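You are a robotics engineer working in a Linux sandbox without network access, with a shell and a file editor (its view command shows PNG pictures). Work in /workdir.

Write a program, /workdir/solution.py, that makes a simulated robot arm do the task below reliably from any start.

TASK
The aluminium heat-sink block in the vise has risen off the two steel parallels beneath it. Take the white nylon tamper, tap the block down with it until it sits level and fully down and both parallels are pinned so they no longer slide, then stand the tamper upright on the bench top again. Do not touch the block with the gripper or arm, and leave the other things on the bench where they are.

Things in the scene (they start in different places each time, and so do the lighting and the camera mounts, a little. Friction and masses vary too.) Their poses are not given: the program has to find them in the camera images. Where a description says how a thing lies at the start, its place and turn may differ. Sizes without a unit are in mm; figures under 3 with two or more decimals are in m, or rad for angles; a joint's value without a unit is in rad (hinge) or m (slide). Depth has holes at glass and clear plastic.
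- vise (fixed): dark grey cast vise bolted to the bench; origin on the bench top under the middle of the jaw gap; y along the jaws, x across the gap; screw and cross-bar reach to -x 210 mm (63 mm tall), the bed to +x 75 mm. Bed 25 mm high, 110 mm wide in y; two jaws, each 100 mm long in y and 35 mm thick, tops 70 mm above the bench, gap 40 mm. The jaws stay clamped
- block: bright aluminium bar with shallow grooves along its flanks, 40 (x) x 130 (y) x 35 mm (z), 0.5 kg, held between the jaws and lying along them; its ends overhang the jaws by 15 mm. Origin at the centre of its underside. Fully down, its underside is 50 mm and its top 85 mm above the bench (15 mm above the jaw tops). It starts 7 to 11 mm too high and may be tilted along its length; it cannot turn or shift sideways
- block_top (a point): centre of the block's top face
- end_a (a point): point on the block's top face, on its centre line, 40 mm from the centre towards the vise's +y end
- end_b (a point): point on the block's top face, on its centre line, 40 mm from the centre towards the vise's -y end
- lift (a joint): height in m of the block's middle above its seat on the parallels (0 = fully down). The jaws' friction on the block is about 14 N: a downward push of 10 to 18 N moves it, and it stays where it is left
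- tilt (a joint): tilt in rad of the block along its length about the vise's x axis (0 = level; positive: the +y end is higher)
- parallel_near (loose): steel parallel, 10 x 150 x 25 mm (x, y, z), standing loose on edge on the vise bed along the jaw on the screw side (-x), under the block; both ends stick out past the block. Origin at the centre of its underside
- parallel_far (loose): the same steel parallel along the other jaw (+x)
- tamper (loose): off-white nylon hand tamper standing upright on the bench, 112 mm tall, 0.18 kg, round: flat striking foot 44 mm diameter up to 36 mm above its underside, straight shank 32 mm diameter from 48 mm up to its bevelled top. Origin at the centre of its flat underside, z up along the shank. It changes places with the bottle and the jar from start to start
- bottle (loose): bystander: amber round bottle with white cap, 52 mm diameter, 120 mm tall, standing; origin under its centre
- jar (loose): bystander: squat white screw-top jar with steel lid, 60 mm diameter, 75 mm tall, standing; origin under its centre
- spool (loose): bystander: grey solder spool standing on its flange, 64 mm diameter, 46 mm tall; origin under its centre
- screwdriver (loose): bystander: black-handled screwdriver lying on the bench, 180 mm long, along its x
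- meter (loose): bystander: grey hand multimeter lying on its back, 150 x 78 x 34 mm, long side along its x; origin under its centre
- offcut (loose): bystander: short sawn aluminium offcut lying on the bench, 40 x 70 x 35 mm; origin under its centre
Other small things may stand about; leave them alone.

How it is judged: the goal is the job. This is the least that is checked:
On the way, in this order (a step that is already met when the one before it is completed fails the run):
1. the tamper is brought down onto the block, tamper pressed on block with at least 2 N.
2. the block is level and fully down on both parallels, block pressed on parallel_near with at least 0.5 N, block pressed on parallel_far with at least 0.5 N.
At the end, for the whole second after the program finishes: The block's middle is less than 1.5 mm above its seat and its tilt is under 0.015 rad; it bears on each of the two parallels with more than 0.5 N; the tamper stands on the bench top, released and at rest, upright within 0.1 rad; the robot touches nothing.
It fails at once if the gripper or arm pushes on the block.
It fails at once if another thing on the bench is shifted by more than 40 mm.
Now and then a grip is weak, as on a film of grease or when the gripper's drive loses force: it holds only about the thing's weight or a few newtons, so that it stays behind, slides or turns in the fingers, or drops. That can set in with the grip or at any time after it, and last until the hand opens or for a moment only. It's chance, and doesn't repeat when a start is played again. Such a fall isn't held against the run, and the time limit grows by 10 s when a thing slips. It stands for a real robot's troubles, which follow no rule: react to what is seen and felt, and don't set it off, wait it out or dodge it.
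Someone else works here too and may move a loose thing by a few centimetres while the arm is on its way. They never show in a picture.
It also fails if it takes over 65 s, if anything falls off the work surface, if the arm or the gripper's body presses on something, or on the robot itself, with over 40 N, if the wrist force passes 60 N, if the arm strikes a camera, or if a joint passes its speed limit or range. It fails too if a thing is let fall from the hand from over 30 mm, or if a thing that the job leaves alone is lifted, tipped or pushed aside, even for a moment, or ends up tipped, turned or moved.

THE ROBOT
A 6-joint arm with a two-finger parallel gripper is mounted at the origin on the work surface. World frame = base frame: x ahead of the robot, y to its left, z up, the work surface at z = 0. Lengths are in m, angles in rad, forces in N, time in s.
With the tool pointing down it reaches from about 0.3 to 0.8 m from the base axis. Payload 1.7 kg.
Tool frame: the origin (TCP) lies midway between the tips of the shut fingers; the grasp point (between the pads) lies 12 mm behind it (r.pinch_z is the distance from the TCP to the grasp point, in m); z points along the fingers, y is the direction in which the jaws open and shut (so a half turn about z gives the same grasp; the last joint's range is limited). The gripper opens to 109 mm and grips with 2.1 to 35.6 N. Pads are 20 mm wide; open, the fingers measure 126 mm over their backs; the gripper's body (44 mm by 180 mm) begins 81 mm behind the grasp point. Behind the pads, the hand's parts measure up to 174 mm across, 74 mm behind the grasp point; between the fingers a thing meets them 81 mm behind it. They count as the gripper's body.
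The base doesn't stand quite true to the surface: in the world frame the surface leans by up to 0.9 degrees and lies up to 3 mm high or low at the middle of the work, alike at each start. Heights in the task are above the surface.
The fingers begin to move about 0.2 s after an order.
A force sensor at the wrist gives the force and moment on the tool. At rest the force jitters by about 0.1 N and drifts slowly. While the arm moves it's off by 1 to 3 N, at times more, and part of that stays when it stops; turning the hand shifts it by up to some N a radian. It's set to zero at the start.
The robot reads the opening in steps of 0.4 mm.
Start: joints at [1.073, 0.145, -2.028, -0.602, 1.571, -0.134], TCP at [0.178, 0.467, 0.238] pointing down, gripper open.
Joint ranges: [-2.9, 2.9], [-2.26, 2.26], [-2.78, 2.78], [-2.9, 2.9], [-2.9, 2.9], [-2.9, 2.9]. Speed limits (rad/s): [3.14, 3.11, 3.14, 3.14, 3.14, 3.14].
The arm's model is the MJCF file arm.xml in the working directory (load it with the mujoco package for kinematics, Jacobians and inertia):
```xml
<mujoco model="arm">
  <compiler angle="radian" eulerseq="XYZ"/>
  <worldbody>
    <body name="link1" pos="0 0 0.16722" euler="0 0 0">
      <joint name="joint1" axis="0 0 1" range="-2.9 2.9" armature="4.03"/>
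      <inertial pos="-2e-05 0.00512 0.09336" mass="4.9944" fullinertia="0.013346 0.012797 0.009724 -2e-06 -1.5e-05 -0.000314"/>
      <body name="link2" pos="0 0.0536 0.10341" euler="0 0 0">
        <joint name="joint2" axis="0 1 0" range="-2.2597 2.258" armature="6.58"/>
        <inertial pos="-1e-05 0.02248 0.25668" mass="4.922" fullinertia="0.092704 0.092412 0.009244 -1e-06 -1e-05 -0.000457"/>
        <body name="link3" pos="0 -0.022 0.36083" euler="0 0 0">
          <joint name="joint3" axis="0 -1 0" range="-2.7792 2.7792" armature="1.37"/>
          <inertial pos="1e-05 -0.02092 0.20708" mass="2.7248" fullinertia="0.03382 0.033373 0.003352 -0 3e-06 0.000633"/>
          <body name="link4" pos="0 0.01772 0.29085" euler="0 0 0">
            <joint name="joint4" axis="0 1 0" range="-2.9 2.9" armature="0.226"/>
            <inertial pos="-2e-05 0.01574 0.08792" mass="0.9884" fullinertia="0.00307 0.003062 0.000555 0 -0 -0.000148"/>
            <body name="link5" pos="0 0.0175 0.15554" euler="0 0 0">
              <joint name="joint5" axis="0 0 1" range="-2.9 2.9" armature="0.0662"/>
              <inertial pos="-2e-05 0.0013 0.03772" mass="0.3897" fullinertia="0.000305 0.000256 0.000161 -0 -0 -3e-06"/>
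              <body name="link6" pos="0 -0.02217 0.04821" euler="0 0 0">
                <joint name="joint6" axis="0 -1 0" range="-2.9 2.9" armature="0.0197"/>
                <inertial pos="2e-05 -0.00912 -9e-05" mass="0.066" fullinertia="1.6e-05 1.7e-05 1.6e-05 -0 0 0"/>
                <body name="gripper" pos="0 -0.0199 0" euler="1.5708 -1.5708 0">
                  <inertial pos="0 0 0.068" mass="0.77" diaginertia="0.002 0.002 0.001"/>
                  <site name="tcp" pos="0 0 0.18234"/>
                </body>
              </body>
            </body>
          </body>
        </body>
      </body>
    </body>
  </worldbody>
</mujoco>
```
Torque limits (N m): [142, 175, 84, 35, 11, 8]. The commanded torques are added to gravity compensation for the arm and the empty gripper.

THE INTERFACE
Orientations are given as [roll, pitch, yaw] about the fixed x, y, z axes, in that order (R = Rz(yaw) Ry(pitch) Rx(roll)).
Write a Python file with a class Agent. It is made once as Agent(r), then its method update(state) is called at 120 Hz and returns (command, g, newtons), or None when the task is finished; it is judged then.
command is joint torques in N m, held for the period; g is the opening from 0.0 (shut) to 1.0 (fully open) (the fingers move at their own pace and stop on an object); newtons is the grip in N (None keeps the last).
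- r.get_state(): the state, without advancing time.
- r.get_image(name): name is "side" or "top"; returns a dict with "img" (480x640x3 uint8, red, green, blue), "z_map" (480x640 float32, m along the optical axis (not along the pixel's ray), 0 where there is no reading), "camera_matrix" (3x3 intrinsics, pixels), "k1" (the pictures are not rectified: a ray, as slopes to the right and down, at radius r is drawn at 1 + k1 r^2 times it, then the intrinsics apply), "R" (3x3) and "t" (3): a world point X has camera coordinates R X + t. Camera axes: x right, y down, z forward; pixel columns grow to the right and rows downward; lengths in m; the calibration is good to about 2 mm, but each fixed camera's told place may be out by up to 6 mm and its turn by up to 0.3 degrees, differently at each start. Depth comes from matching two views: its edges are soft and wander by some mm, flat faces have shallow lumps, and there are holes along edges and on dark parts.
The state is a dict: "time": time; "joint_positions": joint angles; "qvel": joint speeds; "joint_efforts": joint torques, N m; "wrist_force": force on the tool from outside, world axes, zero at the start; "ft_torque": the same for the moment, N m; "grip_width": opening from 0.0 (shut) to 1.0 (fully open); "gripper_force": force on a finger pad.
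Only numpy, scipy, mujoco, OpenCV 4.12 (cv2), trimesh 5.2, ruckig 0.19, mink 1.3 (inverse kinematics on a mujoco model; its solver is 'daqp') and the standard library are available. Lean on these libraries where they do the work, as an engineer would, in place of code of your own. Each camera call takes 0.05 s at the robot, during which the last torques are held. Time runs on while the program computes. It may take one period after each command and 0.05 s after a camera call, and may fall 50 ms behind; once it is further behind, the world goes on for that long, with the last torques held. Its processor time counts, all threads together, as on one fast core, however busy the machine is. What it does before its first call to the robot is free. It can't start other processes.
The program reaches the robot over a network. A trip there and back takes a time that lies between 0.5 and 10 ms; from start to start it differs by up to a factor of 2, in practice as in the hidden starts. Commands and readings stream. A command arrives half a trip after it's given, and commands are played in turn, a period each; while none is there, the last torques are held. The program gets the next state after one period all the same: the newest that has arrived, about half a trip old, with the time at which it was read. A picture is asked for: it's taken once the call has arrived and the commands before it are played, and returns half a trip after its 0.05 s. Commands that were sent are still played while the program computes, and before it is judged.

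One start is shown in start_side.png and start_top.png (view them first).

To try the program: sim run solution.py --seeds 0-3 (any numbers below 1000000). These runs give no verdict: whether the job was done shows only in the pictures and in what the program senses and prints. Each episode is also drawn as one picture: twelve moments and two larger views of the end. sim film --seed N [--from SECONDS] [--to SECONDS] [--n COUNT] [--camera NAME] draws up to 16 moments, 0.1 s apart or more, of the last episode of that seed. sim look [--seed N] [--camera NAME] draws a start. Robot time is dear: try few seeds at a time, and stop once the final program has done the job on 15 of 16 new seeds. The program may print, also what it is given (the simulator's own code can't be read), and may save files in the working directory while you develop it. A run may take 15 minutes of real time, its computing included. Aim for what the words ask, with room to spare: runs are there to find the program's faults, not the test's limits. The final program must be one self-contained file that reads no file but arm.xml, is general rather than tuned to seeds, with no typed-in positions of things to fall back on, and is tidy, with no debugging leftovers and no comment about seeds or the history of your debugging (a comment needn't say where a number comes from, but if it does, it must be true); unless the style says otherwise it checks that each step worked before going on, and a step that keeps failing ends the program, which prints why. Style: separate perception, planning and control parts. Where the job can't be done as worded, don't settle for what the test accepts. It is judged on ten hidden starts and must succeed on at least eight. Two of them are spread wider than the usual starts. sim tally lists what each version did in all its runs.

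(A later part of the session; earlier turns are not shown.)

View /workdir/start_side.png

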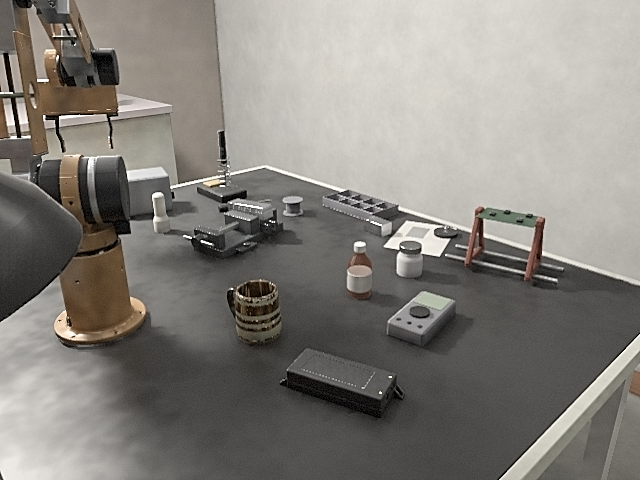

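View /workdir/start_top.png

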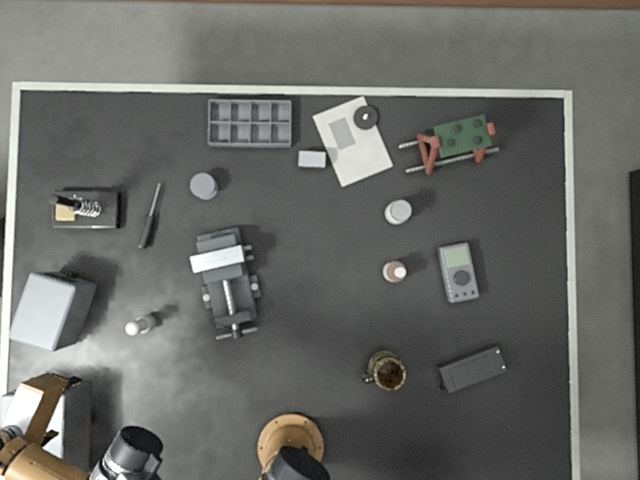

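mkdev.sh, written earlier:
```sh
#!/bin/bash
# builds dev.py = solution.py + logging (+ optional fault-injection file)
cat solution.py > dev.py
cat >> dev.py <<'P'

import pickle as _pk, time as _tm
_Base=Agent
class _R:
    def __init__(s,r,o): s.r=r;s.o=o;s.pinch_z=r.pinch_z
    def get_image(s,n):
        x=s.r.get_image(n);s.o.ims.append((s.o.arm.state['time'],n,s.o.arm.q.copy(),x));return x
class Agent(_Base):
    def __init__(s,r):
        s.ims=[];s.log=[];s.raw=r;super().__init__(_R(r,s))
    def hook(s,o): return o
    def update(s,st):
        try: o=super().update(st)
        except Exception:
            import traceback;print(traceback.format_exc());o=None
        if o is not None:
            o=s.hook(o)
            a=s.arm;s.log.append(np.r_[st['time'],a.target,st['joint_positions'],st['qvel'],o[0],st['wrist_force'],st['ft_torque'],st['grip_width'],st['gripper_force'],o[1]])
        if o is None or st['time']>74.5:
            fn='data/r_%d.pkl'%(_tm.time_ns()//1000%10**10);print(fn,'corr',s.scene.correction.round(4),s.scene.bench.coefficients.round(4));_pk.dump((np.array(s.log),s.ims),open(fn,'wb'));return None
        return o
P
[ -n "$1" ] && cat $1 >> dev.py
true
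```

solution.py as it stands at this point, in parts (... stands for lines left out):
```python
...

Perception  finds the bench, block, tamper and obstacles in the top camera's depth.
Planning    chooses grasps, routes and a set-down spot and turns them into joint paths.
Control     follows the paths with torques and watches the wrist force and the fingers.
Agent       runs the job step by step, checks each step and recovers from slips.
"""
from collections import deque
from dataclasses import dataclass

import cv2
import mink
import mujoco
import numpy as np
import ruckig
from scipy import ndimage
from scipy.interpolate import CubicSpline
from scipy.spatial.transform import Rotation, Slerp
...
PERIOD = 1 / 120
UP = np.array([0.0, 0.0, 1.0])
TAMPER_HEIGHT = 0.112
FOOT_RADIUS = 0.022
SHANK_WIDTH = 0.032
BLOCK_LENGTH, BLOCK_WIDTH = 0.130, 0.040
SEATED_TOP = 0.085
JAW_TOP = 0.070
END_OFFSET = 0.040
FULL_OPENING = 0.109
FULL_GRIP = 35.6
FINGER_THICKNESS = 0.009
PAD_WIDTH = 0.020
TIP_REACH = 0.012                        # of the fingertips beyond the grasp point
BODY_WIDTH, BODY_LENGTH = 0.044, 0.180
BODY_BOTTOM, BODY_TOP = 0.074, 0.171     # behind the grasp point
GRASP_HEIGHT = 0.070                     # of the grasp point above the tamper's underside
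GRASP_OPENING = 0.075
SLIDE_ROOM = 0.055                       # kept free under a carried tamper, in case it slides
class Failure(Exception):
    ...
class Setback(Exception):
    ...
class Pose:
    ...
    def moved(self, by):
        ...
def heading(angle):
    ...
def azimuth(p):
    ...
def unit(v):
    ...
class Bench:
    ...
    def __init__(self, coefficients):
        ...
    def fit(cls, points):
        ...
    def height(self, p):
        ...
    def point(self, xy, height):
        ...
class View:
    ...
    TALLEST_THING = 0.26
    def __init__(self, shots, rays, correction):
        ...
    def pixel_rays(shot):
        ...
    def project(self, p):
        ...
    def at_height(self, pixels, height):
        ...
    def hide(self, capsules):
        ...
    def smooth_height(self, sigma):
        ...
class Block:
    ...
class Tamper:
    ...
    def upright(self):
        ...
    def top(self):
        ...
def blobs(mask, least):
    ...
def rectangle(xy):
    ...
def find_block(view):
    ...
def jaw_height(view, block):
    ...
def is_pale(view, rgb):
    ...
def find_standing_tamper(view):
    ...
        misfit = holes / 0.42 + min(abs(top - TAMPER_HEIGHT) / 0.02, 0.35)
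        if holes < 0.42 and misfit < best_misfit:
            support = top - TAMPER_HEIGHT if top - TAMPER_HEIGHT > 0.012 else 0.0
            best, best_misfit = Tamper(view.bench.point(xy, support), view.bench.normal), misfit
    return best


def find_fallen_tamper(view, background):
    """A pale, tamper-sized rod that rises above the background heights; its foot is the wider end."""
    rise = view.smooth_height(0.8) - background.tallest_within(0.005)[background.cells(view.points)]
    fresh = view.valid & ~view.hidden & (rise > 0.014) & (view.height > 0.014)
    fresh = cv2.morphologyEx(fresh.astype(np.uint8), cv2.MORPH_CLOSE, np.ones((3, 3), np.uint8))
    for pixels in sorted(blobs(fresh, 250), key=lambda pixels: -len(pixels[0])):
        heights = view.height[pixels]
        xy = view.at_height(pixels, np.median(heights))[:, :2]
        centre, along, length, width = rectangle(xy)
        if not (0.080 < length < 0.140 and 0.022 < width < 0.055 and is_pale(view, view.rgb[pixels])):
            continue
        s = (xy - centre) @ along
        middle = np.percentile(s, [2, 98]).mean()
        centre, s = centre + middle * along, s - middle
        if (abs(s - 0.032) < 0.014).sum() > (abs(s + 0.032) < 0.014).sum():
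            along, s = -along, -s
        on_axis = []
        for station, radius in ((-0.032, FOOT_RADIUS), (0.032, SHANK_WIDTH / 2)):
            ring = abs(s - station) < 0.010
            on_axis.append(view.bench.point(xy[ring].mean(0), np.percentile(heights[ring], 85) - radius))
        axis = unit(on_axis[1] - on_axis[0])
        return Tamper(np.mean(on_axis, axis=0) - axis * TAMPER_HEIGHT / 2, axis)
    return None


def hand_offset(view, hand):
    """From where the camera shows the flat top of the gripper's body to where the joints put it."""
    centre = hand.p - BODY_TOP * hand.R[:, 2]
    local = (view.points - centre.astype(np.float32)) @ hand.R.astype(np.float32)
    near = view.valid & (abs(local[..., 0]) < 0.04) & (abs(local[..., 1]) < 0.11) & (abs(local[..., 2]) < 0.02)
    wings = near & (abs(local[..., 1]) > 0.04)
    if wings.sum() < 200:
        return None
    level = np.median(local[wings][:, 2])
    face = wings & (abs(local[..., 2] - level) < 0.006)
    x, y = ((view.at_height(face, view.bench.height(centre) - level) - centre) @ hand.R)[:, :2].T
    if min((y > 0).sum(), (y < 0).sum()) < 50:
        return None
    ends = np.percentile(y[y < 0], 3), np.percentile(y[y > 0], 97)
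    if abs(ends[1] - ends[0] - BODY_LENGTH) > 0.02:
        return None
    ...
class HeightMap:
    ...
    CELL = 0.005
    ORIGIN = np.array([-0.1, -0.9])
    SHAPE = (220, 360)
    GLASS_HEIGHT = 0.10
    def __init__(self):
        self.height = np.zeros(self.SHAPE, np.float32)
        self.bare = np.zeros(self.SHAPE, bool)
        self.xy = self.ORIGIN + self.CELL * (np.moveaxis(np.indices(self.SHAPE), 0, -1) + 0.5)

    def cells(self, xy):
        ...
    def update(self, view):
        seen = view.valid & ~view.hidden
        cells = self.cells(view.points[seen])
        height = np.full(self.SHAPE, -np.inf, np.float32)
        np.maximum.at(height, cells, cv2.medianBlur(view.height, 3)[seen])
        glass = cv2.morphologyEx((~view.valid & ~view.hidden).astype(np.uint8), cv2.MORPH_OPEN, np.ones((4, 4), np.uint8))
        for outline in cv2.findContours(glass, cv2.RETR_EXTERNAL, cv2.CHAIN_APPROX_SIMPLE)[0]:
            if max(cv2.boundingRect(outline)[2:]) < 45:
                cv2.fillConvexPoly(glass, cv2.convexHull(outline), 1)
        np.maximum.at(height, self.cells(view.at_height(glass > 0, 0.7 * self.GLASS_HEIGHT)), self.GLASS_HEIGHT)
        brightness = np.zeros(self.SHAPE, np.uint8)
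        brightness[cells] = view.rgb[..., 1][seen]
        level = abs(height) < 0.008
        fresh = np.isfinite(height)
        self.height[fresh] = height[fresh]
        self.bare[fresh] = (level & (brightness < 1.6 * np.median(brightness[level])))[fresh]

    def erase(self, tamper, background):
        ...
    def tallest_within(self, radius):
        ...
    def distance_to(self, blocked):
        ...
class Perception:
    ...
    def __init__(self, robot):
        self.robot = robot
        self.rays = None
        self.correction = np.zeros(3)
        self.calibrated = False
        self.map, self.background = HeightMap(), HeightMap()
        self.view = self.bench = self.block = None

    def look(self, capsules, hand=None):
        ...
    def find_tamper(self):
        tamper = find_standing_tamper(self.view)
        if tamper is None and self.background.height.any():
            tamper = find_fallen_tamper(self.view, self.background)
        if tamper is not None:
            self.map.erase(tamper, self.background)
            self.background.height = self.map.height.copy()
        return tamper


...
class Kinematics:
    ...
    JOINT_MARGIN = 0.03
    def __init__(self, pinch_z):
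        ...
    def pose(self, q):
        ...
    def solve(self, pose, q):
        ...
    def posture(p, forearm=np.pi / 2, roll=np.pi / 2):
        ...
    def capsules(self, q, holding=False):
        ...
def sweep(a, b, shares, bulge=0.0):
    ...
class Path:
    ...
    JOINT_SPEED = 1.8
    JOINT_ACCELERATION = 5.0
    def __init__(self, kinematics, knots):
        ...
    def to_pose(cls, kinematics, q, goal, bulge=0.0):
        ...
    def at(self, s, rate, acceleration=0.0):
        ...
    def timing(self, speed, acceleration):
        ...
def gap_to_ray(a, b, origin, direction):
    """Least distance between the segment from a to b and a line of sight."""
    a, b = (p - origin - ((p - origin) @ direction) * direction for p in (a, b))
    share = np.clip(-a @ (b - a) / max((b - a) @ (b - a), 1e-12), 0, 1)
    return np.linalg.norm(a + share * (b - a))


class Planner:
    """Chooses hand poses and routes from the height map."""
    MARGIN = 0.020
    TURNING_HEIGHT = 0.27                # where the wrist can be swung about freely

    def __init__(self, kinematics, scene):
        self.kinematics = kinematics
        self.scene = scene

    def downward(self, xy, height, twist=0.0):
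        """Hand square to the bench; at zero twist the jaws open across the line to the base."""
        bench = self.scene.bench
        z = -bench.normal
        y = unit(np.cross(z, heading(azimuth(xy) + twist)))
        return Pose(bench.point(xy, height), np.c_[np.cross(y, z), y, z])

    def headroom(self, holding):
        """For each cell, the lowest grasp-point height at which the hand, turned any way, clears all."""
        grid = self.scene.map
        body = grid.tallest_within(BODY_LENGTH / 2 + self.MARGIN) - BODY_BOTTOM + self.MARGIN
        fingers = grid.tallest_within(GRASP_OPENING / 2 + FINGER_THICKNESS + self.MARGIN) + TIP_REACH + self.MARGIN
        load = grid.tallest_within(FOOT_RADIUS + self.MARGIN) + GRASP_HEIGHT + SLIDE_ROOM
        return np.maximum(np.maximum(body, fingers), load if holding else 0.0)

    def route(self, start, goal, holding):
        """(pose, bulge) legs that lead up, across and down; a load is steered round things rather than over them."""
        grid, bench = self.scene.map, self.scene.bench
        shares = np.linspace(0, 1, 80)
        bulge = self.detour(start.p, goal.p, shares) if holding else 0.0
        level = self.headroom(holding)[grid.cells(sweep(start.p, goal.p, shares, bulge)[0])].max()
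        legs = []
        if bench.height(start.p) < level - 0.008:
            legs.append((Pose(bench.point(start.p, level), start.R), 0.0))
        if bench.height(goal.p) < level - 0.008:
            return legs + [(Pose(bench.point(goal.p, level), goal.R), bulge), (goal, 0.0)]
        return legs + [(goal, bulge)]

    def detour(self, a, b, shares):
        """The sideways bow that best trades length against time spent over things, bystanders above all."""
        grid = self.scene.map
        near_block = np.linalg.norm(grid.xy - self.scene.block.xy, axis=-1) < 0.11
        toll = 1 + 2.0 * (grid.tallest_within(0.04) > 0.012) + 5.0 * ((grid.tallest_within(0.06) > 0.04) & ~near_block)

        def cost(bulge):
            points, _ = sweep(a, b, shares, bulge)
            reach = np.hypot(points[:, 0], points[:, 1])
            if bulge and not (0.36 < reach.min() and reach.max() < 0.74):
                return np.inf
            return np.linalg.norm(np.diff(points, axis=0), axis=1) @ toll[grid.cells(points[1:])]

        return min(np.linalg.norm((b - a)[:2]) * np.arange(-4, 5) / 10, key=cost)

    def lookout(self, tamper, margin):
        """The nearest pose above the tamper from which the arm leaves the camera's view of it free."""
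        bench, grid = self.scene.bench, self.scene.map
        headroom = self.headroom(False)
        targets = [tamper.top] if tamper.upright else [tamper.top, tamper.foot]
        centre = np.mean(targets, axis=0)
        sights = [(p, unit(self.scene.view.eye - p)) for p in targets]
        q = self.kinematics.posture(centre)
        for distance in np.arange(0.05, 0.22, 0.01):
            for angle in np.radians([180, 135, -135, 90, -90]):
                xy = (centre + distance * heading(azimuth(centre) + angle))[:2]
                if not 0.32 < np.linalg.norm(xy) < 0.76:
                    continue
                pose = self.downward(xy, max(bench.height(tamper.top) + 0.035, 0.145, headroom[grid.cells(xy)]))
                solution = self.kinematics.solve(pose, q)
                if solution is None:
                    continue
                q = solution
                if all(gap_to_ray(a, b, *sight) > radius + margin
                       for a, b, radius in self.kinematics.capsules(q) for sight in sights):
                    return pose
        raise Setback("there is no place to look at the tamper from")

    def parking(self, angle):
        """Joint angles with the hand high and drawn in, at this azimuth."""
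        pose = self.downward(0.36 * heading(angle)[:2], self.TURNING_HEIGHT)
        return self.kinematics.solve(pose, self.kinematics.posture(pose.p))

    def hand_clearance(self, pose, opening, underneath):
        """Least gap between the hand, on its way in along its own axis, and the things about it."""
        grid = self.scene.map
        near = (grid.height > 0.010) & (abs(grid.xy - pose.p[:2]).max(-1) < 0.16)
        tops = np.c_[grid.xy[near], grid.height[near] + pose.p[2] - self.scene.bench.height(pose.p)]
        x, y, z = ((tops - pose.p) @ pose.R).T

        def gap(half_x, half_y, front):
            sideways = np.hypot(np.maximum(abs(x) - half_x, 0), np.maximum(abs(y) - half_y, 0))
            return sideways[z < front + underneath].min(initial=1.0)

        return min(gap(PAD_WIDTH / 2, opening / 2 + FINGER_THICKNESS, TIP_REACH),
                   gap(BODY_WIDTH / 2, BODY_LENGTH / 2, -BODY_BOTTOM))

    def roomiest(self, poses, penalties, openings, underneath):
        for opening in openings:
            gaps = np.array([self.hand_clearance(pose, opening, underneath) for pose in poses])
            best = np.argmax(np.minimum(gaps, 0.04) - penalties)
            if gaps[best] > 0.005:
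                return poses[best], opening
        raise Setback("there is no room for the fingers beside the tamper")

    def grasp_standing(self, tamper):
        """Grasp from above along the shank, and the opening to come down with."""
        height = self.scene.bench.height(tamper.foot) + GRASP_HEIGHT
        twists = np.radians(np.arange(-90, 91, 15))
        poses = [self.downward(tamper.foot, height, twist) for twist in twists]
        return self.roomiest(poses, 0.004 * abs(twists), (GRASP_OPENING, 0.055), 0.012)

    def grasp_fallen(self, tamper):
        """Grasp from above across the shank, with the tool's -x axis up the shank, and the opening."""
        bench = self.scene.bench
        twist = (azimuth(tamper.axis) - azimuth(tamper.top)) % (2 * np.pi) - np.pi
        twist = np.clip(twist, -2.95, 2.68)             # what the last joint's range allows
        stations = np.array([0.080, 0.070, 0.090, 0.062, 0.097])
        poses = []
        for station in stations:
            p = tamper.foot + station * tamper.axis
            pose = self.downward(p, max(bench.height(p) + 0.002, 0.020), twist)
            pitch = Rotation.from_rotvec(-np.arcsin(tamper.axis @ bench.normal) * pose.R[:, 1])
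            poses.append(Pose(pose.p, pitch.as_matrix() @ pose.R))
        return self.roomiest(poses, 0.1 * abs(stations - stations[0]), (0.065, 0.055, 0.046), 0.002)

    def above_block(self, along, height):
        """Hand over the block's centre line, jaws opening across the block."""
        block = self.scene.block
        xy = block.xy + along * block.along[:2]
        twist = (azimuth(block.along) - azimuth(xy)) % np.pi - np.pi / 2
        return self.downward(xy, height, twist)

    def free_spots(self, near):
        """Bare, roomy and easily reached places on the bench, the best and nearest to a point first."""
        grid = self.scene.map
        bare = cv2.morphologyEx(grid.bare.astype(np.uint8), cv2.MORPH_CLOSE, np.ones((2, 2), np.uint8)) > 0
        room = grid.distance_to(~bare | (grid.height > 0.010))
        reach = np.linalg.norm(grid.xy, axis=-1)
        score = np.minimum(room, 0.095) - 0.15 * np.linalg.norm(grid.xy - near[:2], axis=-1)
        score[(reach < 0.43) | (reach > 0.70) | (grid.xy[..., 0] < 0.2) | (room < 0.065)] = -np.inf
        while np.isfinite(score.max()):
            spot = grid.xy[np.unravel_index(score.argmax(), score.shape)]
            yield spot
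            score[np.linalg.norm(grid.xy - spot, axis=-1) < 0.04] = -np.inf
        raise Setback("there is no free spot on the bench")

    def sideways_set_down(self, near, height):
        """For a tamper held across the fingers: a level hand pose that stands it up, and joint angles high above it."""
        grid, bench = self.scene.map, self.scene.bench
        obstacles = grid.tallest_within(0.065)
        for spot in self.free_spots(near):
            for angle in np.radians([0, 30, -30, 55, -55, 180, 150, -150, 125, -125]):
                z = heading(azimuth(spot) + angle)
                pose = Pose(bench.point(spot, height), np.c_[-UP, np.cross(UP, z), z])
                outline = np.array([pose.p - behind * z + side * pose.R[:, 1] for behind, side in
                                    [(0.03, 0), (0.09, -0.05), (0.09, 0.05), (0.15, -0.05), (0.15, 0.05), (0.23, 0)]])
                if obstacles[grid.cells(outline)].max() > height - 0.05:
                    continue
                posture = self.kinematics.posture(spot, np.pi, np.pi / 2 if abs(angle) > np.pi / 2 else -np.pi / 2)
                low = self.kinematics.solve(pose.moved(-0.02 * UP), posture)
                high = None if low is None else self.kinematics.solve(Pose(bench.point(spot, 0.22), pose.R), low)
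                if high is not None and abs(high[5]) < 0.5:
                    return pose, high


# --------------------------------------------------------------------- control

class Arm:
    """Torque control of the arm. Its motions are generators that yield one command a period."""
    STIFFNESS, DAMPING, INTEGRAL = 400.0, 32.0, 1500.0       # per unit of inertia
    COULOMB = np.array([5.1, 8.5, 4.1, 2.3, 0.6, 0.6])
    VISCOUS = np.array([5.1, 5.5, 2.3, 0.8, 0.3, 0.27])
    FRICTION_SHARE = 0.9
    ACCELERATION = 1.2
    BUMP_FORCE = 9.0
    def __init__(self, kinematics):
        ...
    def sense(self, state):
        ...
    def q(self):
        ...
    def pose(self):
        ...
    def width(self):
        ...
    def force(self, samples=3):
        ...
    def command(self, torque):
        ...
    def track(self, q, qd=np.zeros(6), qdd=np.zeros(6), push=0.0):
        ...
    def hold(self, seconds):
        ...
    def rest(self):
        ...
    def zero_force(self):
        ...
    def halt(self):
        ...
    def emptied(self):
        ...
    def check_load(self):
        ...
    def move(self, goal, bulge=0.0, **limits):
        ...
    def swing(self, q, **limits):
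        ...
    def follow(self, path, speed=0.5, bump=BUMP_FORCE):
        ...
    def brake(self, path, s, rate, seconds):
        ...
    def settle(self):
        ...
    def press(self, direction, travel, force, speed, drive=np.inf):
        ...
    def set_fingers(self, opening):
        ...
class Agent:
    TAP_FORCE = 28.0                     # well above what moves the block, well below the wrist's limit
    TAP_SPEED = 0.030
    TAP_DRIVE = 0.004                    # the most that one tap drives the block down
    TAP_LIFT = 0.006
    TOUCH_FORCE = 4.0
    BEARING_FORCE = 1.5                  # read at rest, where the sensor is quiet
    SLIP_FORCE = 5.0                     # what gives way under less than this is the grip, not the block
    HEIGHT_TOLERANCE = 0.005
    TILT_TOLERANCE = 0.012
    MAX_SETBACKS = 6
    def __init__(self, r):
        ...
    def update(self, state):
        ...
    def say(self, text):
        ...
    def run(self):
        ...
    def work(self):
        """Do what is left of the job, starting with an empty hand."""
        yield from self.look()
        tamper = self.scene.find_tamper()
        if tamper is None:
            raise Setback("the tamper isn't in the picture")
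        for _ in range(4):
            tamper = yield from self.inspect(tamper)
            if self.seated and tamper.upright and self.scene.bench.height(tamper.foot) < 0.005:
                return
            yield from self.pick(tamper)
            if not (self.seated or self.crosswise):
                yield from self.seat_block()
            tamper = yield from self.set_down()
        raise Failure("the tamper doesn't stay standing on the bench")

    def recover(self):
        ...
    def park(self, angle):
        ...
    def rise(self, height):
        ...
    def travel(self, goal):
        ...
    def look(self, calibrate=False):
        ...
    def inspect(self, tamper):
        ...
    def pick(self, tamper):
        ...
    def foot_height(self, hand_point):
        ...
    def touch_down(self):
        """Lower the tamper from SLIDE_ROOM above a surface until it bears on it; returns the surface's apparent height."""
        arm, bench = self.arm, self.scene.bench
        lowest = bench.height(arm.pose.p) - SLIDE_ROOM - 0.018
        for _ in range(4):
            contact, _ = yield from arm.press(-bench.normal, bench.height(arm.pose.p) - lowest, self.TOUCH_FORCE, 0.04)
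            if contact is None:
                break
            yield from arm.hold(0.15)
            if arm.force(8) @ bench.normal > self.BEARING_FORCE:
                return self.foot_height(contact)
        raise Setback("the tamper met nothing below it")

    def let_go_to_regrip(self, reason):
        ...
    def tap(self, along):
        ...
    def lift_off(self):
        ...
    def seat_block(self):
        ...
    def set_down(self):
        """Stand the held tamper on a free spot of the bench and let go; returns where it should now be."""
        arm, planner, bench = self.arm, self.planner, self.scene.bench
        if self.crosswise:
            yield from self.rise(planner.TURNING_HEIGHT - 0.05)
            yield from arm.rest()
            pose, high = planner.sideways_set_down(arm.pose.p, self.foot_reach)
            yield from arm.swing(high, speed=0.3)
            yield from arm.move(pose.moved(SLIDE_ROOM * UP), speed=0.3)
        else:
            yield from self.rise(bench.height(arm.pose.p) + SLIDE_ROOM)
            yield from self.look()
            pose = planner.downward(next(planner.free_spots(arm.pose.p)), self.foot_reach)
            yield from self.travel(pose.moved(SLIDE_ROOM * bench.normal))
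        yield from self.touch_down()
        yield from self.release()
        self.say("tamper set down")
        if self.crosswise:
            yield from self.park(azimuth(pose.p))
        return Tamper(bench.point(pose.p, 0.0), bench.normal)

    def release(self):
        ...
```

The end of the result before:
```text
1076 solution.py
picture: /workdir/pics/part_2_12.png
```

```bash
cd /workdir; sed -i 's/s.ims),open/s.ims[:30]),open/' mkdev.sh; cp inj2.py inj3.py; cat >> inj3.py <<'E'
Agent.MAX_SETBACKS=2
E
./mkdev.sh inj3.py; sim run dev.py --seeds 12 | grep -v "tap at"; grep -n "^class \|^def " solution.py | awk '{print $1,$2}' | tr '\n' ' '
cat > t5.py <<'E'
from solution import *
import pickle,glob,os
k=Kinematics(.0115)
L,im=pickle.load(open(max(glob.glob('data/r_*'),key=os.path.getmtime),'rb'));rays=View.pixel_rays(im[0][3]);o=[]
for i in range(0,len(im),3):
    v=View([x[3] for x in im[i:i+3]],rays,np.zeros(3));v.hide(k.capsules(im[i][2]));T=find_standing_tamper(v);print(im[i][0],T)
    I=v.rgb[...,::-1].copy();I[v.hidden,2]=200
    if T: cv2.circle(I,tuple(v.project(T.top)[0].astype(int)),14,(0,255,0))
    o.append(I)
cv2.imwrite('a.png',np.hstack(o[3:6]))
E
python t5.py
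```

View /workdir/a.png

```text
seed 12: ran (24.42 s)
  peaks (forces smoothed over 0.04 s; joint_speed as a share of its limit): {'wrist_N': 32.13, 'joint_speed': 0.54}
  printed:
      1.3 s  tamper stands at [456. 380.  -1.] mm, 3 mm from where it was expected
      4.0 s  tamper gripped
     15.2 s  block seated: top at 85.8 mm, tilt 0.003 rad
    inject drop 16.15
     17.2 s  setback: the tamper slipped out of the fingers
     22.9 s  setback: the tamper can't be seen at rest from close by
     22.9 s  giving up: too many setbacks
    data/r_8448891534.pkl corr [-0.0003  0.0015  0.0028] [ 0.006  -0.0012 -0.0034]
seed 12 drawn, picture: /workdir/pics/film_35_12.png
1 run
46:class Failure(Exception): 50:class Setback(Exception): 55:class Pose: 64:def heading(angle): 68:def azimuth(p): 72:def unit(v): 78:class Bench: 107:class View: 167:class Block: 174:class Tamper: 188:def blobs(mask, 198:def rectangle(xy): 205:def find_block(view): 221:def jaw_height(view, 229:def is_pale(view, 236:def find_standing_tamper(view): 266:def find_fallen_tamper(view, 291:def hand_offset(view, 311:class HeightMap: 359:class Perception: 400:class Kinematics: 453:def sweep(a, 463:class Path: 507:def gap_to_ray(a, 514:class Planner: 679:class Arm: 850:class Agent: 0.0167 Tamper(foot=array([ 0.45740624,  0.37874151, -0.00411448]), axis=array([-0.00573103,  0.00148201,  0.99998248]))
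1.3083 Tamper(foot=array([ 0.45657764,  0.37860305, -0.00402678]), axis=array([-0.00588014,  0.00136793,  0.99998178]))
15.8583 None
20.3333 None
21.8333 None
22.9167 None
```

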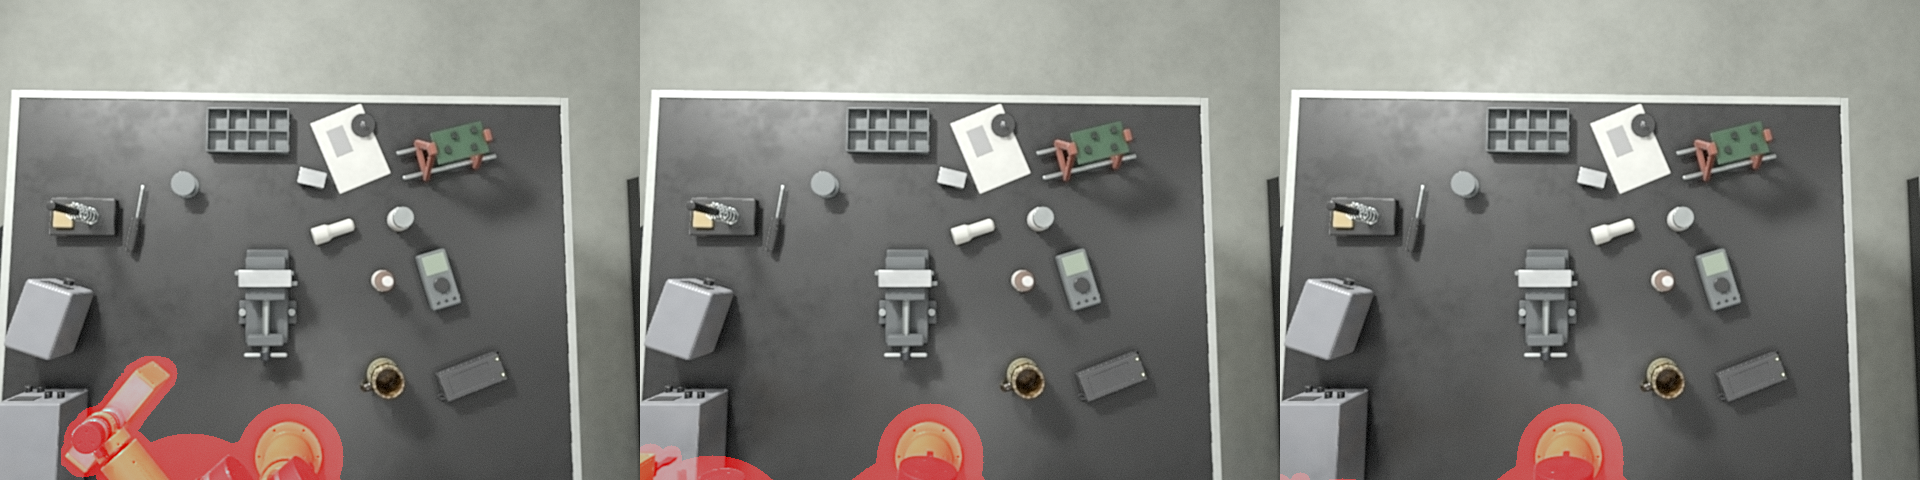

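```bash
cd /workdir; python - <<'E'
s=open('solution.py').read()
def rep(a,b):
    global s
    assert s.count(a)==1,(s.count(a),a)
    s=s.replace(a,b)
def cut(a,b,new):
    global s
    i=s.index(a);j=s.index(b,i) if b else len(s)
    s=s[:i]+new+s[j:]
cut("def find_fallen_tamper","def hand_offset",'''def find_fallen_tamper(view, background):
    """The pale, tamper-sized rod that lies where the background map had nothing."""
    cells = background.cells(view.points)
    rise = view.smooth_height(0.8) - background.tallest_within(0.005)[cells]
    fresh = view.valid & ~view.hidden & (rise > 0.014) & (view.height > 0.014)
    fresh = cv2.morphologyEx(fresh.astype(np.uint8), cv2.MORPH_CLOSE, np.ones((3, 3), np.uint8))
    best, best_misfit = None, 0.045
    for pixels in blobs(fresh, 200):
        if background.known[cells[0][pixels], cells[1][pixels]].mean() < 0.7 or np.median(rise[pixels]) > 0.075:
            continue
        heights = view.height[pixels]
        xy = view.at_height(pixels, np.median(heights))[:, :2]
        _, _, length, width = rectangle(xy)
        misfit = abs(length - TAMPER_HEIGHT) + 2 * abs(width - SHANK_WIDTH - 0.003)
        if misfit < best_misfit and is_pale(view, view.rgb[pixels]):
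            tamper = fit_fallen_tamper(view.bench, xy, heights)
            if tamper is not None:
                best, best_misfit = tamper, misfit
    return best


def fit_fallen_tamper(bench, xy, heights):
    """The tamper's axis from its outline and the height of its ridge; the foot is the wider end."""
    centre, along, _, _ = rectangle(xy)
    s = (xy - centre) @ along
    s -= np.percentile(s, [2, 98]).mean()
    shank, foot = sorted((abs(s - station) < 0.012 for station in (-0.032, 0.032)), key=np.sum)
    if shank.sum() < 30:
        return None
    low, high = (bench.point(xy[part].mean(0), np.percentile(heights[part], 85) - radius)
                 for part, radius in ((foot, FOOT_RADIUS), (shank, SHANK_WIDTH / 2)))
    axis = unit(high - low)
    return Tamper((low + high) / 2 - axis * TAMPER_HEIGHT / 2, axis)


''')
rep("""        self.bare = np.zeros(self.SHAPE, bool)
""","""        self.known = np.zeros(self.SHAPE, bool)
        self.bare = np.zeros(self.SHAPE, bool)
""")
rep("""        self.height[fresh] = height[fresh]
""","""        self.known |= fresh
        self.height[fresh] = height[fresh]
""")
rep(" and self.background.height.any():",":")
rep("""            self.background.height = self.map.height.copy()
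        return tamper
""","""            self.keep_background()
        return tamper

    def keep_background(self):
        \"\"\"Remember the map as the scene without the tamper.\"\"\"
        self.background = deepcopy(self.map)
""")
rep("from dataclasses","from copy import deepcopy\nfrom dataclasses")
rep("""            yield from self.look()
            pose = planner.downward""","""            yield from self.look()
            arm.check_load()
            pose = planner.downward""")
rep("""        for _ in range(4):
            contact, _ = yield from arm.press(-bench.normal, bench.height(arm.pose.p) - lowest, self.TOUCH_FORCE, 0.04)
""","""        for speed in (0.035, 0.010, 0.008, 0.008, 0.008):
            contact, _ = yield from arm.press(-bench.normal, bench.height(arm.pose.p) - lowest, self.TOUCH_FORCE, speed)
""")
# background is only ever stored by find_tamper
rep("""            self.keep_background()
        return tamper

    def keep_background(self):
        \"\"\"Remember the map as the scene without the tamper.\"\"\"
        self.background = deepcopy(self.map)
""","""            self.background = deepcopy(self.map)
        return tamper
""")
rep("""            arm.check_load()
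            pose = planner""","""            pose = planner""")
rep("self.map, self.background = HeightMap(), HeightMap()","self.map = HeightMap()\n        self.background = HeightMap()    # the map, less the tamper, when the tamper was last seen")
rep("BUMP_FORCE = 9.0","BUMP_FORCE = 10.0")
open('solution.py','w').write(s)
E
cat > inj4.py <<'E'
# weakest grip (2.1 N) from a set moment until the hand opens
def _hook(s,o):
    a=s.arm;t=a.state['time']
    if not hasattr(s,'tg') and a.holding: s.tg=t;s.delay=DELAY;s.over=False
    if hasattr(s,'tg') and not s.over:
        if o[1]>.3: s.over=True
        elif t-s.tg>s.delay: return o[0],o[1],2.1
    return o
Agent.hook=_hook
DELAY=0
E
./mkdev.sh inj2.py; sim run dev.py --seeds 12,14,15 | grep -v "tap at"; ./mkdev.sh inj4.py; sim run dev.py --seeds 16,17
```

```text
seed 12: ran (39.37 s)
  peaks (forces smoothed over 0.04 s; joint_speed as a share of its limit): {'wrist_N': 32.27, 'joint_speed': 0.58}
  printed:
      1.3 s  tamper stands at [456. 380.  -1.] mm, 3 mm from where it was expected
      4.0 s  tamper gripped
     15.5 s  block seated: top at 85.8 mm, tilt 0.003 rad
    inject drop 16.375
     17.4 s  setback: the tamper slipped out of the fingers
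     22.4 s  tamper lies at [500. -13.  26.] mm, 1 mm from where it was expected
     26.6 s  tamper gripped
     34.4 s  tamper set down
     37.9 s  tamper stands at [608. 196.   0.] mm, 2 mm from where it was expected
     37.9 s  done: the block is seated and the tamper stands on the bench
    data/r_8529879497.pkl corr [-0.0003  0.0015  0.0028] [ 0.006  -0.0013 -0.0034]
seed 14: ran (41.58 s)
  peaks (forces smoothed over 0.04 s; joint_speed as a share of its limit): {'wrist_N': 33.4, 'joint_speed': 0.58}
  printed:
      2.1 s  tamper stands at [ 543. -154.    2.] mm, 4 mm from where it was expected
      4.6 s  tamper gripped
     16.3 s  block seated: top at 85.0 mm, tilt 0.001 rad
    inject drop 17.2417
     18.3 s  setback: the tamper slipped out of the fingers
     23.2 s  tamper lies at [646.   6.  25.] mm, 2 mm from where it was expected
     27.6 s  tamper gripped
     36.0 s  tamper set down
     40.1 s  tamper stands at [557. -96.   2.] mm, 8 mm from where it was expected
     40.1 s  done: the block is seated and the tamper stands on the bench
    data/r_8531358804.pkl corr [ 0.0018 -0.0027 -0.0019] [ 0.004  -0.0054 -0.0012]
seed 15: ran (42.05 s)
  peaks (forces smoothed over 0.04 s; joint_speed as a share of its limit): {'wrist_N': 33.08, 'joint_speed': 0.58}
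  printed:
      1.4 s  tamper stands at [507. 384.  -2.] mm, 5 mm from where it was expected
      4.5 s  tamper gripped
     16.3 s  block seated: top at 85.7 mm, tilt 0.002 rad
    inject drop 17.2167
     18.3 s  setback: the tamper slipped out of the fingers
     23.3 s  tamper lies at [569. -48.  22.] mm, 2 mm from where it was expected
     26.8 s  tamper gripped
     35.3 s  tamper set down
     39.9 s  tamper stands at [461. -19.  -2.] mm, 28 mm from where it was expected
     40.6 s  tamper stands at [462. -20.  -2.] mm, 2 mm from where it was expected
     40.6 s  done: the block is seated and the tamper stands on the bench
    data/r_8532686083.pkl corr [ 0.001  -0.0016  0.0046] [ 0.0007 -0.0023 -0.0019]
seed 12 drawn, picture: /workdir/pics/film_38_12.png
seed 14 drawn, picture: /workdir/pics/film_38_14.png
seed 15 drawn, picture: /workdir/pics/film_38_15.png
3 run
seed 16: ran (37.85 s)
  peaks (forces smoothed over 0.04 s; joint_speed as a share of its limit): {'wrist_N': 32.6, 'joint_speed': 0.41}; upsets: ['tamper was moved 20 mm at 1.4 s']
  printed:
      2.1 s  tamper stands at [ 479. -152.    2.] mm, 19 mm from where it was expected
      2.6 s  tamper stands at [ 480. -152.    2.] mm, 1 mm from where it was expected
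      5.0 s  tamper gripped
     10.2 s  tap at  +0 mm with  6 N: the block's top is felt at 88.5 mm
     11.1 s  tap at  +0 mm with  6 N: the block's top is felt at 83.7 mm
     11.9 s  tap at  +0 mm with  9 N: the block's top is felt at 79.0 mm
     12.1 s  setback: the tamper has slid up in the fingers
     16.5 s  tamper stands at [577.  -3.  94.] mm, 1 mm from where it was expected
     19.0 s  tamper gripped
     23.4 s  tap at  +0 mm with 10 N: the block's top is felt at 88.3 mm
     24.4 s  tap at  +0 mm with 32 N: the block's top is felt at 85.3 mm
     25.9 s  tap at +40 mm with 33 N: the block's top is felt at 85.3 mm
     27.6 s  tap at -40 mm with 34 N: the block's top is felt at 85.0 mm
     29.0 s  tap at  +0 mm with 34 N: the block's top is felt at 85.1 mm
     29.3 s  block seated: top at 85.1 mm, tilt 0.004 rad
     35.6 s  tamper set down
     36.4 s  tamper stands at [ 508. -161.    3.] mm, 2 mm from where it was expected
     36.4 s  done: the block is seated and the tamper stands on the bench
    data/r_8580072039.pkl corr [ 0.002   0.0044 -0.002 ] [ 0.0041 -0.0078 -0.0007]
seed 17: ran (39.23 s)
  peaks (forces smoothed over 0.04 s; joint_speed as a share of its limit): {'wrist_N': 32.88, 'joint_speed': 0.46}
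  printed:
      2.3 s  tamper stands at [ 599. -273.    3.] mm, 10 mm from where it was expected
      4.9 s  tamper gripped
     10.6 s  tap at  +0 mm with  6 N: the block's top is felt at 87.4 mm
     11.5 s  tap at  +0 mm with  6 N: the block's top is felt at 82.4 mm
     12.4 s  tap at  +0 mm with 10 N: the block's top is felt at 77.5 mm
     12.5 s  setback: the tamper has slid up in the fingers
     17.1 s  tamper stands at [562.  93.  92.] mm, 1 mm from where it was expected
     19.6 s  tamper gripped
     24.5 s  tap at  +0 mm with 28 N: the block's top is felt at 86.4 mm
     25.5 s  tap at  +0 mm with 33 N: the block's top is felt at 85.5 mm
     26.9 s  tap at +40 mm with 33 N: the block's top is felt at 85.1 mm
     28.6 s  tap at -40 mm with 34 N: the block's top is felt at 85.0 mm
     30.1 s  tap at  +0 mm with 34 N: the block's top is felt at 84.9 mm
     30.4 s  block seated: top at 84.9 mm, tilt 0.002 rad
     37.1 s  tamper set down
     37.8 s  tamper stands at [520. -61.   3.] mm, 3 mm from where it was expected
     37.8 s  done: the block is seated and the tamper stands on the bench
    data/r_8583048352.pkl corr [ 0.0054 -0.006  -0.0014] [ 0.0007 -0.0024  0.0021]
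seed 16 drawn, picture: /workdir/pics/film_40_16.png
seed 17 drawn, picture: /workdir/pics/film_40_17.png
2 run
```

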